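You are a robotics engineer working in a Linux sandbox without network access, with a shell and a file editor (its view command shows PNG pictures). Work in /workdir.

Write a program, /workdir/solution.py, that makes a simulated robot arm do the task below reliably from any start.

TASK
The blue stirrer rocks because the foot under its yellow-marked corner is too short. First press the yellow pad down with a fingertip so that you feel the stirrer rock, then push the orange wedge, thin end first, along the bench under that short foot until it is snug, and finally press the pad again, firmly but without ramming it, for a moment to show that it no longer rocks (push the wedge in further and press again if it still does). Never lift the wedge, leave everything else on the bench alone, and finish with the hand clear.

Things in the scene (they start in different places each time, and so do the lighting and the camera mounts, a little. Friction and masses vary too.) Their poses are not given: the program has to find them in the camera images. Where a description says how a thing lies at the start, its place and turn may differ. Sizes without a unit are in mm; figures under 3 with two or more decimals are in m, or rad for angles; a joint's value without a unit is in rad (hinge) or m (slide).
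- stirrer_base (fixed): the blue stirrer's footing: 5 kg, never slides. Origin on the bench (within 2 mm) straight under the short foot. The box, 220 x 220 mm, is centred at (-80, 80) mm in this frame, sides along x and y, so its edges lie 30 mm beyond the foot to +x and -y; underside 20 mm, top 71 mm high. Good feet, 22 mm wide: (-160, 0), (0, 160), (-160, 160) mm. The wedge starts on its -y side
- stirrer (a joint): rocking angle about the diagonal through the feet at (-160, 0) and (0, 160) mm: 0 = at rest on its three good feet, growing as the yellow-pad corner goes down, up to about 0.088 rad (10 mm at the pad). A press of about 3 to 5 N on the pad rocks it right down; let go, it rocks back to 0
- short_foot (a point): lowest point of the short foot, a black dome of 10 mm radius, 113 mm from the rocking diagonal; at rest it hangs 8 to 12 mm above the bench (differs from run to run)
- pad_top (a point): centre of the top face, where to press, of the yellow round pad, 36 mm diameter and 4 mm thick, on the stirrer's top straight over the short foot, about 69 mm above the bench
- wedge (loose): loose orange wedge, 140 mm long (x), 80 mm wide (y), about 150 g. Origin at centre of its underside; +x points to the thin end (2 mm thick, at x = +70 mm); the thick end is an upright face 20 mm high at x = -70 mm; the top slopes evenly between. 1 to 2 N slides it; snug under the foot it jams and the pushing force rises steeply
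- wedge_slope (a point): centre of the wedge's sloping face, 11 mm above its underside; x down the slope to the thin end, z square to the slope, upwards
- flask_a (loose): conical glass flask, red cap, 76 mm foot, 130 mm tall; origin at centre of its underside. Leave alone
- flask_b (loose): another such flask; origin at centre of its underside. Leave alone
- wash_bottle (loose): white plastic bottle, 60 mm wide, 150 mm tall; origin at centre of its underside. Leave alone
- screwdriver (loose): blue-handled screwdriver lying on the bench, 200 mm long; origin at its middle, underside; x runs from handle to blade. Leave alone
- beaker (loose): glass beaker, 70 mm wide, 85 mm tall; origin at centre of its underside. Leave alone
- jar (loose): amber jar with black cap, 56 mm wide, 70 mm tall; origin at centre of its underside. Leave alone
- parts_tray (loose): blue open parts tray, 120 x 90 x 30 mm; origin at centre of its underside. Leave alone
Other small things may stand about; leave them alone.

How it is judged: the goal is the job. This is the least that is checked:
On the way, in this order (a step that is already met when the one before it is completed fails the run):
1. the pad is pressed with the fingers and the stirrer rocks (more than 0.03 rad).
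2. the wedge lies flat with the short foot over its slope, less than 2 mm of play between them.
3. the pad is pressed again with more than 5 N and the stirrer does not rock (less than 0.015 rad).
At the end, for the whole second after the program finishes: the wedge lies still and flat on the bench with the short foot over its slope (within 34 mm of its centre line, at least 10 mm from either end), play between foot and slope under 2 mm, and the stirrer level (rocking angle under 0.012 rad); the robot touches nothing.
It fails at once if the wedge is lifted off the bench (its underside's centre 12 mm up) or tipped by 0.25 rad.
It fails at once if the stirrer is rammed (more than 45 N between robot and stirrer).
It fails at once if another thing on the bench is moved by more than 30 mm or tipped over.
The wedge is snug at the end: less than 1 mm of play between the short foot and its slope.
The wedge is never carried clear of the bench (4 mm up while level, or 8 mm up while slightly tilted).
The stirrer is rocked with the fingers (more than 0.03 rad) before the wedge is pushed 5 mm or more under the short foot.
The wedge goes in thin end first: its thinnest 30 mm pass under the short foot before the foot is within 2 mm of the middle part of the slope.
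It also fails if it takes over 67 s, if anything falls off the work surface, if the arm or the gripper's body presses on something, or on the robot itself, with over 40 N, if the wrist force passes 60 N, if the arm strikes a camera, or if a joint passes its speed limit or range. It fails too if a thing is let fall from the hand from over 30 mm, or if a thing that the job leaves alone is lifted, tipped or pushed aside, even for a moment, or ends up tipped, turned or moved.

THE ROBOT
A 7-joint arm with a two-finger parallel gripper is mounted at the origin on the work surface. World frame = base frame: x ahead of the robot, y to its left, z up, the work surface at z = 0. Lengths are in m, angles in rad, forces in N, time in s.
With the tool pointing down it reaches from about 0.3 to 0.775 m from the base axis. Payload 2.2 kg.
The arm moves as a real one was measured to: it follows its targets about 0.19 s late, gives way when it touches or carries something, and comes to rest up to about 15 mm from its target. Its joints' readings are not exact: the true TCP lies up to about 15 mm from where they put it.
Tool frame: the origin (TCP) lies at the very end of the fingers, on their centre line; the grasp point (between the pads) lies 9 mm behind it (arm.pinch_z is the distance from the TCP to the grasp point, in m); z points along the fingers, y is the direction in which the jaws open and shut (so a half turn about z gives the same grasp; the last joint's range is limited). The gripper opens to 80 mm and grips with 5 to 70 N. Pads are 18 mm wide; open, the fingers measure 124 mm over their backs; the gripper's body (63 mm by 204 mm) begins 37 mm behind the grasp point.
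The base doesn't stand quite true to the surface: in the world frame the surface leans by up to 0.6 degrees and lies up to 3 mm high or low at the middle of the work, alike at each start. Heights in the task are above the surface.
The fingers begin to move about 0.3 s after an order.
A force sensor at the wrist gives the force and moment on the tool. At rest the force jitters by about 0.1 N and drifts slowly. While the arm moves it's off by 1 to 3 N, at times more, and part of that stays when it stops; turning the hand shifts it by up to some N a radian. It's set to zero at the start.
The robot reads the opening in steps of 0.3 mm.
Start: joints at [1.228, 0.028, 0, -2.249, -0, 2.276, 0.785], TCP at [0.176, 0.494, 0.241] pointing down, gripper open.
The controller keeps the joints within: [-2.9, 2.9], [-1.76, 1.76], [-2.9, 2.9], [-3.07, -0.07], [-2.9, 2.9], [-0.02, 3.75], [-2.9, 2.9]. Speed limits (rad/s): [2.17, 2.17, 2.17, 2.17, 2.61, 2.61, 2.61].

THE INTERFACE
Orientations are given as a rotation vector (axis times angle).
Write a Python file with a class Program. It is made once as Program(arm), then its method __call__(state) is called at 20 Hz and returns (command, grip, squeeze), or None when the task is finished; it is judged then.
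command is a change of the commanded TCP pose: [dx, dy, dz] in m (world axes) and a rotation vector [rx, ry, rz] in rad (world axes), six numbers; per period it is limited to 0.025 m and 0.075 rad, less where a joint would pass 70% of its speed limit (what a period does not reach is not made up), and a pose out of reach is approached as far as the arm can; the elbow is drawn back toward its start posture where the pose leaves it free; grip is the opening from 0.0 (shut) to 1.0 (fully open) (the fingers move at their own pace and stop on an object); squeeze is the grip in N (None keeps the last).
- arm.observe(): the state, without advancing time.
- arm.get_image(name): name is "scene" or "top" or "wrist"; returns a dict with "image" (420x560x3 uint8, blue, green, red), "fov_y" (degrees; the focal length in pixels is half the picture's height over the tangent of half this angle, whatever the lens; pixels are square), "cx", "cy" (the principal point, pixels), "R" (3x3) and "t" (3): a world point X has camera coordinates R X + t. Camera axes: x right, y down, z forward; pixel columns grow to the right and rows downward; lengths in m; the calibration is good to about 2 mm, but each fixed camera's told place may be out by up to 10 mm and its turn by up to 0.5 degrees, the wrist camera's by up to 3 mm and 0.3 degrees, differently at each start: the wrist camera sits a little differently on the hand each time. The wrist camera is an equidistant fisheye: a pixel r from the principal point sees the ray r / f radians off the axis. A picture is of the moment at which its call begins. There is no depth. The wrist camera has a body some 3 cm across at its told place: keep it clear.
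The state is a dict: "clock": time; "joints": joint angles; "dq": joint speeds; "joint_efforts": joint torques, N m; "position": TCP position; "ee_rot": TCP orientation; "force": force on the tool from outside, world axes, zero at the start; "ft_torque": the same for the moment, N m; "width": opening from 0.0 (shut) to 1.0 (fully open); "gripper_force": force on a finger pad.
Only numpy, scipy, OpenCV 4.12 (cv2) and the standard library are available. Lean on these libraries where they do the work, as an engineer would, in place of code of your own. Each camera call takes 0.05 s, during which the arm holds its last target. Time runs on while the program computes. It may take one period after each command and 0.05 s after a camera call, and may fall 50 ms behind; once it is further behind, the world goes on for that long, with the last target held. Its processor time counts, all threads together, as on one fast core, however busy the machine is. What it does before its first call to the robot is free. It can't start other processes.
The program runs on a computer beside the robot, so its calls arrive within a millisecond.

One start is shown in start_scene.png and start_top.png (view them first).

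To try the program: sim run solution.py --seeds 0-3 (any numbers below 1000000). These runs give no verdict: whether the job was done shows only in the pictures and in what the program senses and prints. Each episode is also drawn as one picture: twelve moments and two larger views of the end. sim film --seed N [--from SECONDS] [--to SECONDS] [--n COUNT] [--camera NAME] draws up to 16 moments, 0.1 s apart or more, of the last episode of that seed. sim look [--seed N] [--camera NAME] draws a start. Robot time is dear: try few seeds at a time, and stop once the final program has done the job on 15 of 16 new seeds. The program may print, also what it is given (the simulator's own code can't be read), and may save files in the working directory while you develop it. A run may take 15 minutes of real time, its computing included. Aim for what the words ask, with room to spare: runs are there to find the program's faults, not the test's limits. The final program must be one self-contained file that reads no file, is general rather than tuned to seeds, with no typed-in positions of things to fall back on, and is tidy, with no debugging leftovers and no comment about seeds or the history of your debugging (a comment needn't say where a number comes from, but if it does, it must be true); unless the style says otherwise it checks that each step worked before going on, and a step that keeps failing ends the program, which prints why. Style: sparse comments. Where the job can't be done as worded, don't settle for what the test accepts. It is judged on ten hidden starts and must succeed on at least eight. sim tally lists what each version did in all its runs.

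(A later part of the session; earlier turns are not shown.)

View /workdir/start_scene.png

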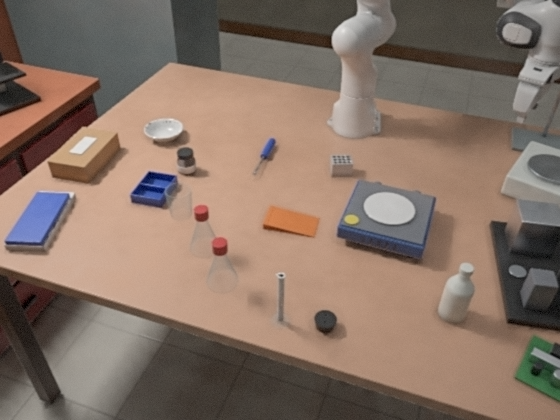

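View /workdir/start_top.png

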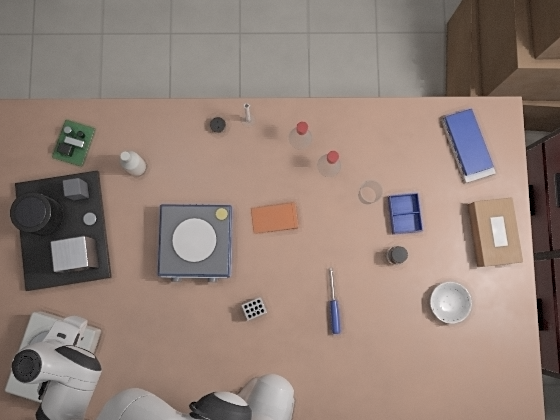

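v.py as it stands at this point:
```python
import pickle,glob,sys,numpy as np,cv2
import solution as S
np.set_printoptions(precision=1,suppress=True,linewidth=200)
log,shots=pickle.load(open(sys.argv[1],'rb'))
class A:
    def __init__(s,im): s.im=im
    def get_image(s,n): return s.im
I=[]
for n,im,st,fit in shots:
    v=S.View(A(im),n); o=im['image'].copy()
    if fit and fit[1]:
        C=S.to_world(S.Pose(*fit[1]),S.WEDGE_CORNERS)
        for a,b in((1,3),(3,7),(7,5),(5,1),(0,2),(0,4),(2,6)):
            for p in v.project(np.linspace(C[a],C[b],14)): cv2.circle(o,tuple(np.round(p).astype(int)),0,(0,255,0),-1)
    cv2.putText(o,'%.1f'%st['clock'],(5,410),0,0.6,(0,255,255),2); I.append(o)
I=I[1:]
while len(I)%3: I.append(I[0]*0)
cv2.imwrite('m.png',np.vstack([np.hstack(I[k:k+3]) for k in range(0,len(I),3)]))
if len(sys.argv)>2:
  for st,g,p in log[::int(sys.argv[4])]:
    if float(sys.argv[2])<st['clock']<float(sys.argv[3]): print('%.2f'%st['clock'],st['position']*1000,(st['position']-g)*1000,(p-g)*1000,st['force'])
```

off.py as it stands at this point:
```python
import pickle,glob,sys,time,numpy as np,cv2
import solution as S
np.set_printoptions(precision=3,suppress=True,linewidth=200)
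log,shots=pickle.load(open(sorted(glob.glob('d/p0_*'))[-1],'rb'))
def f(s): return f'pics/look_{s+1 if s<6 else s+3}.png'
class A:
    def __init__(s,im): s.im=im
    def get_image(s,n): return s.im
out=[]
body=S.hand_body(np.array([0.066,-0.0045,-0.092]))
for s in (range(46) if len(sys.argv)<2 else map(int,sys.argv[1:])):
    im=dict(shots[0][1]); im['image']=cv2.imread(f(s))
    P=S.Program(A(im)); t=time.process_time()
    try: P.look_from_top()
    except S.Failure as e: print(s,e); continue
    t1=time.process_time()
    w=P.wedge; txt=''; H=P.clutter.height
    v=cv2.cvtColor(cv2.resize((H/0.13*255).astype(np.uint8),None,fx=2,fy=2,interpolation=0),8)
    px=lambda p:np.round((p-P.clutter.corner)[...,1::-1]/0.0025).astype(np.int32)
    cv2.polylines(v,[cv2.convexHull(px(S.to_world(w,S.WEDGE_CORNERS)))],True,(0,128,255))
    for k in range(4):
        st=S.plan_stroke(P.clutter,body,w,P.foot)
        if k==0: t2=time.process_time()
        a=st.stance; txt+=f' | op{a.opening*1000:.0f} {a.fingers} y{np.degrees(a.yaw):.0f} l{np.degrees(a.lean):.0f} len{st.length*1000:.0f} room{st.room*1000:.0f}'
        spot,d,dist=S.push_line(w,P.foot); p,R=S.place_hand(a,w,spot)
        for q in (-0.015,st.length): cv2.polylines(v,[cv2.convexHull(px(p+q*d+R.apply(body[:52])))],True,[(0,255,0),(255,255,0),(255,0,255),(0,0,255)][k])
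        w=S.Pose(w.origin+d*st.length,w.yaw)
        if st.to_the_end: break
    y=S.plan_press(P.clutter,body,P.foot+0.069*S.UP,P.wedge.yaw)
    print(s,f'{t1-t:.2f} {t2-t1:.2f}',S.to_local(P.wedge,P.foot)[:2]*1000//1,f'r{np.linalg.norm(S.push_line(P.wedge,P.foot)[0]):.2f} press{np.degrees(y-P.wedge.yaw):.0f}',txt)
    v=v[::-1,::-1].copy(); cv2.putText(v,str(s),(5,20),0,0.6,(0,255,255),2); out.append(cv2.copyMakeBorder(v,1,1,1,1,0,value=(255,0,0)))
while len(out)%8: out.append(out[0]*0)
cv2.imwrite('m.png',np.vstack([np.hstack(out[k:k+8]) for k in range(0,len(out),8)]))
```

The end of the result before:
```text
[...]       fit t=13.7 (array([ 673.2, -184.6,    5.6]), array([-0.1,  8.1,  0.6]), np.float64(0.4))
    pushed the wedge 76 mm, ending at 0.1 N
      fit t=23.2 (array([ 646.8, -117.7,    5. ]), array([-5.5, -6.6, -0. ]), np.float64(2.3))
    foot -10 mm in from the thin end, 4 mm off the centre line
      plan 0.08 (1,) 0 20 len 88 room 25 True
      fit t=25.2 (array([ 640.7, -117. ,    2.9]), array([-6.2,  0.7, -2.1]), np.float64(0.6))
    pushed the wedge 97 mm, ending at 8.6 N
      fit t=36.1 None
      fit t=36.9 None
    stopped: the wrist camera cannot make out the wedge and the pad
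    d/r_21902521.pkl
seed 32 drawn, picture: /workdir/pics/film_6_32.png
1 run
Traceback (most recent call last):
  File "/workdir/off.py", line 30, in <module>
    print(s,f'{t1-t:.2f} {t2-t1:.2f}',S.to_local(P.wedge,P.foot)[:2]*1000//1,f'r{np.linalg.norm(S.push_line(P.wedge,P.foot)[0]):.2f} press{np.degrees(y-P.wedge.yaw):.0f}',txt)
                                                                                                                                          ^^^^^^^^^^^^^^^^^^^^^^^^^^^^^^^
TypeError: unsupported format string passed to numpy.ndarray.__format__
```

```bash
cd /workdir; sed -i 's/y=S.plan_press/y,_=S.plan_press/' off.py; sed -i "s/^I=I\[1:\]/I=[i for i,s in zip(I,shots) if s[0]=='wrist']/" v.py; python3 v.py d/r_21893896.pkl 11 38 5
```

View /workdir/m.png

```text
11.05 [653.9 -43.  109.5] [  3.9   1.6 -46.7] [-9.8  0.2 -0.8] [-0.3  0.4 -0.9]
11.30 [652.4 -43.8 154.1] [  3.3   8.4 -18. ] [-9.2  0.6 -0.8] [ 0.  -0.2  0.3]
11.55 [649.2 -51.7 173.2] [ 4.2 40.3  2.2] [-9.2  0.6 -0.8] [0.1 0.5 0.5]
11.80 [642.8 -94.  167.7] [ 4.2 59.5 -1.7] [-9.2  0.6 -0.8] [-0.1  1.7 -0.2]
12.05 [ 637.4 -160.5  164.9] [ 6.  61.7 -2.8] [-9.2  0.6 -0.8] [-0.1 -0.5  0.2]
12.30 [ 628.4 -230.2  164.4] [ 3.3 53.5 -1.8] [-9.2  0.6 -0.8] [0.1 0.1 0.3]
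12.55 [ 615.9 -290.9  167.7] [-5.  32.6  2.5] [-9.2  0.6 -0.8] [-0.4 -0.4  0.3]
12.80 [ 608.3 -327.5  166.9] [-11.8   3.6   8. ] [-5.3  0.4 -0.8] [-1.2 -0.2 -0.4]
13.05 [ 608.2 -330.7  158.5] [-11.9   0.3  42.5] [-1.5  0.9 -0.8] [-0.5  0.4  1.1]
13.30 [ 610.5 -325.5  119.6] [-9.6  5.6 24.6] [-0.9 -1.  -0.8] [-0.5  0.4  0.1]
13.55 [ 612.3 -329.1   91.9] [-7.8  1.9 -3.1] [ 2.2 -2.   0.8] [-0.4  0.6 -0.9]
13.80 [ 617.8 -330.6   96.1] [-2.3  0.4  1.1] [ 3.7 -2.1  0.2] [-0.2  0.5  0. ]
14.10 [ 620.  -330.9   97.7] [ 0.1 -0.2  5.3] [ 3.2 -2.4  0.2] [-0.4  0.6 -0.1]
14.35 [ 619.  -330.8   94.8] [-0.3 -1.4 12. ] [ 4.  -2.4  0.2] [ 0.   0.4 -0.3]
14.60 [ 617.5 -328.7   85.4] [-0.8 -1.1 16.8] [ 5.4 -3.1 -0. ] [-0.2  0.4  0.2]
14.85 [ 617.3 -327.    70.9] [ 0.1 -1.5 18.6] [ 6.  -3.7 -0.1] [-0.1  0.4  0.5]
15.10 [ 616.8 -325.6   54.1] [ 0.6 -2.1 17.9] [ 6.3 -3.7 -0.1] [-0.2  1.1 -0.4]
15.35 [ 616.2 -323.5   38. ] [ 0.9 -1.7 15.2] [ 6.3 -3.8 -0.2] [-0.5  0.6 -0.5]
15.60 [ 615.7 -322.    24.6] [ 0.9 -1.3 10.2] [ 6.1 -3.9 -0.2] [-0.2  0.7  0. ]
15.85 [ 615.4 -321.3   16.4] [ 0.8 -0.8  3.5] [ 6.1 -3.8 -0.1] [-0.4  0.6  0.1]
16.10 [ 615.9 -321.4   14.9] [ 1.3 -0.9  2. ] [ 5.3 -3.2 -1.4] [-0.3  0.8 -0.3]
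16.35 [ 616.  -321.4   14.5] [ 1.4 -0.9  1.6] [ 4.3 -2.6 -2.5] [-0.5  0.5 -0.1]
16.60 [ 616.  -320.8   13. ] [ 1.4 -5.8  0.1] [ 3.5 -3.  -2.3] [-0.4  0.3 -0.2]
16.85 [ 618.  -317.3   12.9] [ 3.4 -8.4  0. ] [ 1.2 -3.  -2.2] [-0.1  0.1 -0.1]
17.10 [ 618.4 -313.    12.4] [  3.9 -12.9  -0.5] [-1.3 -3.  -1.8] [-0.4 -0.6  1.5]
17.35 [ 618.9 -307.8   12.2] [  4.4 -16.5  -1.3] [-4.1 -3.  -1.4] [-0.5 -1.5  2.5]
17.60 [ 617.4 -299.5   12.4] [  3.  -16.8  -2.6] [-5.8 -3.1 -0.5] [-0.3 -0.9  2.3]
17.85 [ 615.  -289.7   12.7] [  0.6 -15.8  -2.4] [-5.7 -3.1  1.2] [-0.1 -0.4  0.8]
18.10 [ 613.9 -280.1   12.9] [ -0.4 -15.   -2.1] [-5.1 -3.   2.5] [-0.7 -0.2  0.1]
18.35 [ 613.9 -270.8   13.1] [ -0.4 -14.4  -2. ] [-4.8 -3.   3.7] [-0.5 -0.1 -0.1]
18.60 [ 613.9 -261.6   13.4] [ -0.3 -14.   -1.6] [-4.6 -3.   4.7] [-0.1  0.3 -0.4]
18.85 [ 614.1 -252.9   14.3] [ -0.1 -14.   -0.7] [-4.5 -3.   5. ] [-0.5  0.3 -0.1]
19.10 [ 614.1 -244.1   14.7] [ -0.1 -14.   -0.3] [-4.4 -3.   5.1] [-0.6 -0.3 -0.2]
19.35 [ 614.  -235.3   14.7] [ -0.1 -14.   -0.3] [-4.3 -3.   5.3] [-0.3  0.2 -0.2]
19.60 [ 614.1 -226.6   14.9] [  0.  -14.   -0.1] [-4.3 -3.   5.3] [-0.6 -0.1 -0.3]
19.85 [ 614.  -217.8   15. ] [  0.  -12.2  -0. ] [-4.3 -3.   5.3] [-0.4  0.2 -0.3]
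20.10 [ 614.  -210.8   15. ] [-0.  -4.3 -0. ] [-4.3 -3.   5.3] [-0.5  0.4 -0.5]
20.35 [ 613.5 -212.1   15.6] [-0.6  9.7  0.5] [-3.9 -3.   5. ] [-0.1  0.6 -0.2]
20.60 [ 609.6 -224.1   15.9] [-4.5  0.7  0.9] [-0.7 -3.   4.3] [-0.4  0.4 -0.4]
20.85 [ 610.6 -229.2   17.8] [-3.5 -4.4 -3.7] [1.9 0.5 4.4] [-0.2  0.6  0.1]
21.10 [ 615.3 -226.7   22.2] [  1.1  -1.9 -13. ] [0.4 1.1 4.4] [-0.4  0.6 -0.6]
21.35 [ 620.9 -226.8   35.5] [  6.8  -2.  -13.4] [-4.4  2.4  4.4] [-0.6 -0.  -0.1]
21.60 [ 618.8 -225.6   48.5] [  4.6  -0.8 -14. ] [-7.3  2.7  4.4] [-0.3  0.5 -0.6]
21.85 [ 615.8 -225.    62.6] [  1.7  -0.3 -13.6] [-7.8  2.8  4.4] [-0.5  0.8 -0.1]
22.10 [ 615.1 -224.7   76.7] [  1.    0.  -14.4] [-8.3  2.7  4.4] [-0.4  0.6 -0.1]
22.35 [ 615.  -225.2   92.3] [  0.9  -0.4 -34.3] [-8.8  2.9  4.4] [-0.5  0.4 -0.7]
22.60 [ 617.  -226.2  126.2] [  2.9  -1.4 -40.3] [-10.8   4.    4.4] [ 0.3  0.8 -0.6]
22.85 [ 615.8 -224.7  165.8] [ 0.1 -9.  -1.5] [-9.7  3.5  4.4] [-0.6  0.2  1.6]
23.10 [ 609.5 -213.9  169.8] [-10.1 -20.4   0.8] [-9.7  3.5  4.4] [-0.8 -0.5  0.8]
23.35 [ 608.9 -189.   168.2] [-15.7 -23.6  -3. ] [-9.7  3.5  4.4] [-0.3 -0.3 -1. ]
23.60 [ 611.7 -161.5  175.8] [-17.5 -22.8   2.5] [-9.7  3.5  4.4] [-0.4  0.3  0.1]
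23.85 [ 615.  -134.7  181.6] [-17.3 -13.9   6.9] [-9.7  3.5  4.4] [ 0.3 -0.3 -0.6]
24.10 [ 619.4 -117.2  181.7] [-13.5   0.2   6.7] [-9.7  3.5  4.4] [-0.1  0.3 -0.4]
24.35 [ 621.3 -115.2  180.3] [-11.7   2.2   5.3] [-5.8  2.   0.9] [ 0.2 -0.2 -0.3]
24.60 [ 624.1 -116.   178. ] [-8.8  1.4  3. ] [-2.   1.3 -0.8] [ 0.2 -0.2 -0.3]
24.85 [ 628.7 -115.9  175.1] [-4.2  1.5  0.1] [ 0.7  0.4 -0.3] [-0.1  0.4 -0.3]
25.10 [ 632.1 -115.8  175.3] [0.4 4.1 0.6] [ 0.1  0.1 -0.3] [-0.4 -0.1 -0.3]
25.52 [ 630.7 -122.   174.4] [25.8 49.9  6.8] [ 0.1  0.1 -0.3] [0.7 1.9 0.5]
25.77 [ 607.7 -176.   167.4] [12.6 15.   8.6] [-3.8 -3.6 -0.3] [-1.1 -1.5 -0.2]
26.02 [ 589.2 -207.   158.5] [ -5.9 -16.   42.5] [ 1.4  4.1 -0.3] [-0.8 -1.7  0.8]
26.27 [ 593.5 -186.6  121.7] [-1.6  4.4 26.7] [ 1.4  3.3 -0.3] [ 0.7  0.9 -0.6]
26.52 [ 591.6 -184.8   92.4] [-3.5  6.2 -2.6] [3.2 0.2 1.1] [-0.1 -0.1 -0.7]
26.77 [ 594.6 -189.3   95.5] [-0.5  1.7  0.5] [ 3.5 -0.4  0.8] [-0.5  0.1 -0.3]
27.02 [ 596.4 -190.3   97.1] [1.3 0.7 2.5] [ 2.2 -0.4  0.1] [-0.4 -0.1 -0.2]
27.32 [ 596.5 -189.6   96.9] [ 1.9  1.1 14. ] [ 1.3 -1.6  0.1] [-0.4  0.   0.5]
27.57 [ 595.  -190.1   87.5] [ 1.4  0.  26.8] [ 1.4 -1.9  0.1] [-0.2 -0.4  0.5]
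27.82 [ 593.4 -189.9   64.3] [ 0.8 -0.3 28.1] [ 1.7 -2.   0.1] [-0.3  0.1 -0.2]
28.07 [ 590.4 -188.6   38.6] [-1.3  0.5 21.4] [ 3.3 -2.7 -0. ] [-0.4  0.1 -0.6]
28.32 [ 589.  -188.2   20.2] [-2.4  0.8  8.7] [ 3.9 -2.9 -0.1] [-0.   0.  -0.5]
28.57 [ 590.5 -188.8   14.3] [-0.9  0.2  2.8] [ 4.4 -3.  -1.5] [ 0.1  0.1 -0.5]
28.82 [ 591.2 -189.1   14.4] [-0.3 -0.1  3. ] [ 4.5 -2.9 -3.5] [-0.2 -0.1 -0.1]
29.07 [ 591.1 -189.    12.4] [-0.2 -3.3  1. ] [ 4.6 -2.9 -3.9] [-0.3 -0.  -0.2]
29.32 [ 592.1 -186.2   11.5] [ 1.  -6.   0.1] [ 4.1 -2.9 -3.7] [-0.3 -0.1 -0.6]
29.57 [ 594.  -181.7   11.8] [ 3.2 -7.   0.3] [ 2.  -3.  -3.9] [-0.1 -0.5 -0.2]
29.82 [ 593.9 -177.5   10.3] [ 3.4 -9.5 -1.1] [-0.1 -3.1 -3.1] [-0.3 -0.2  0. ]
30.07 [ 593.2 -171.8    7.9] [  3.  -12.6  -3.6] [-1.4 -3.2 -0.5] [-0.1 -0.3  0.6]
30.32 [ 593.  -164.8    7.6] [  3.2 -14.3  -3.8] [-3.2 -3.3  2.1] [ 0.6 -0.4 -0.4]
30.57 [ 590.8 -156.     8.8] [  1.4 -14.3  -2.7] [-3.3 -3.3  3.7] [-0.2 -0.6 -0.6]
30.82 [ 590.  -147.1   10.7] [  0.9 -11.5  -0.7] [-3.5 -3.3  3.8] [ 0.5 -0.2 -0.1]
31.07 [ 589.3 -140.7   11.1] [  0.5 -10.6  -0.4] [-3.4 -3.3  3.9] [-0.1 -0.1 -0.5]
31.32 [ 588.9 -135.8   11.1] [  0.3 -11.2  -0.3] [-3.3 -3.3  4.1] [-0.2 -0.  -0.5]
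31.57 [ 588.8 -130.1   11.2] [  0.4 -11.   -0.3] [-3.3 -3.3  4.2] [-0.3 -0.5 -0.5]
31.82 [ 588.6 -124.6   11.3] [  0.5 -11.   -0.1] [-3.3 -3.3  4.3] [-0.4 -0.2 -0.7]
32.07 [ 588.4 -119.1   11.4] [  0.5 -11.   -0.1] [-3.3 -3.3  4.3] [ 0.2 -0.4 -0.6]
32.32 [ 588.1 -114.3   11.3] [  0.5 -11.7  -0.1] [-3.2 -3.3  4.4] [-0.3 -1.4 -0.6]
32.57 [ 587.7 -112.6   11.3] [  0.3 -15.5  -0.1] [-3.  -3.3  4.5] [-0.3 -2.7 -0.5]
32.82 [ 587.5 -110.8   11.3] [  0.3 -19.2  -0.2] [-2.6 -3.2  4.6] [-0.4 -4.6 -0.8]
33.07 [ 587.4 -109.2   11.3] [  0.4 -23.1  -0.2] [-2.3 -3.2  4.7] [-0.4 -6.7 -1. ]
33.32 [ 587.3 -107.8   11.3] [  0.5 -24.9  -0.2] [-1.9 -3.2  4.8] [-0.6 -8.1 -1.1]
33.57 [ 587.2 -107.2   11.3] [  0.3 -21.6  -0.2] [-1.5 -3.2  4.9] [-0.7 -8.7 -1.4]
33.82 [ 587.2 -107.6   11.3] [-0.6 -0.8 -0.1] [-1.1 -3.2  5. ] [-0.1 -5.3 -1.4]
34.07 [ 587.5 -110.5   11.9] [-1.  10.7  0.4] [-0.7 -3.2  4.7] [-0.1  0.4 -0.1]
34.32 [ 588.5 -121.8   13.9] [ 0.  -0.6  2.5] [-1.  -3.2  2.7] [ 0.1 -0.5 -0.2]
34.57 [ 588.3 -123.4   14. ] [ -0.2  -2.2 -13.2] [-0.7 -1.   3.7] [-0.1  0.1 -0.6]
34.82 [ 591.3 -123.3   24.4] [  2.8  -2.1 -23.7] [-2.8  0.3  3.7] [ 0.1 -0.4 -0.5]
35.07 [ 594.6 -123.2   47.2] [  6.2  -2.  -21.7] [-7.2  1.5  3.7] [ 0.  -0.2 -0.4]
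35.32 [ 591.8 -121.9   68.2] [  3.4  -0.7 -21.5] [-9.2  1.8  3.7] [-0.2  0.6 -0. ]
35.57 [ 589.7 -120.6   89.5] [  1.2   0.6 -32.4] [-9.4  1.2  3.7] [-0.4 -0.1 -0.9]
35.82 [ 589.5 -120.   120.8] [  1.    1.2 -41.1] [-10.1   0.3   3.7] [-0.5  0.5 -0.4]
36.07 [ 588.  -120.2  162.1] [-13.3  -1.3 -10.3] [-9.8  0.6  3.7] [0.  0.3 0.9]
36.32 [ 592.7 -121.2  177.2] [-21.4  -4.5   2.2] [-9.8  0.6  3.7] [-0.8 -0.3 -0.8]
36.57 [ 601.8 -109.   180.8] [-12.2   7.7   5.8] [-6.6 -2.5  0.7] [-0.1  0.9  0. ]
36.82 [ 603.4 -115.7  178.7] [-10.6   1.    3.7] [-2.9 -3.2 -1.6] [-0.3 -0.6  0.2]
37.07 [ 607.6 -118.6  174.9] [-6.4 -1.9 -0.1] [ 0.9 -1.  -0.8] [-0.2 -0.2  0. ]
37.32 [ 612.2 -117.   175.3] [-1.9 -0.3 -1.9] [ 0.5 -1.2 -0.7] [-0.1  0.2 -0.1]
37.62 [ 614.7 -116.9  177.8] [  0.7  -0.2 -39.3] [ 0.5 -1.2 -0.7] [-0.1 -0.4 -1.5]
37.87 [ 619.3 -117.9  208.4] [  5.2  -1.2 -16.6] [ 0.5 -1.2 -0.7] [-0.  -0.1  0.3]
```

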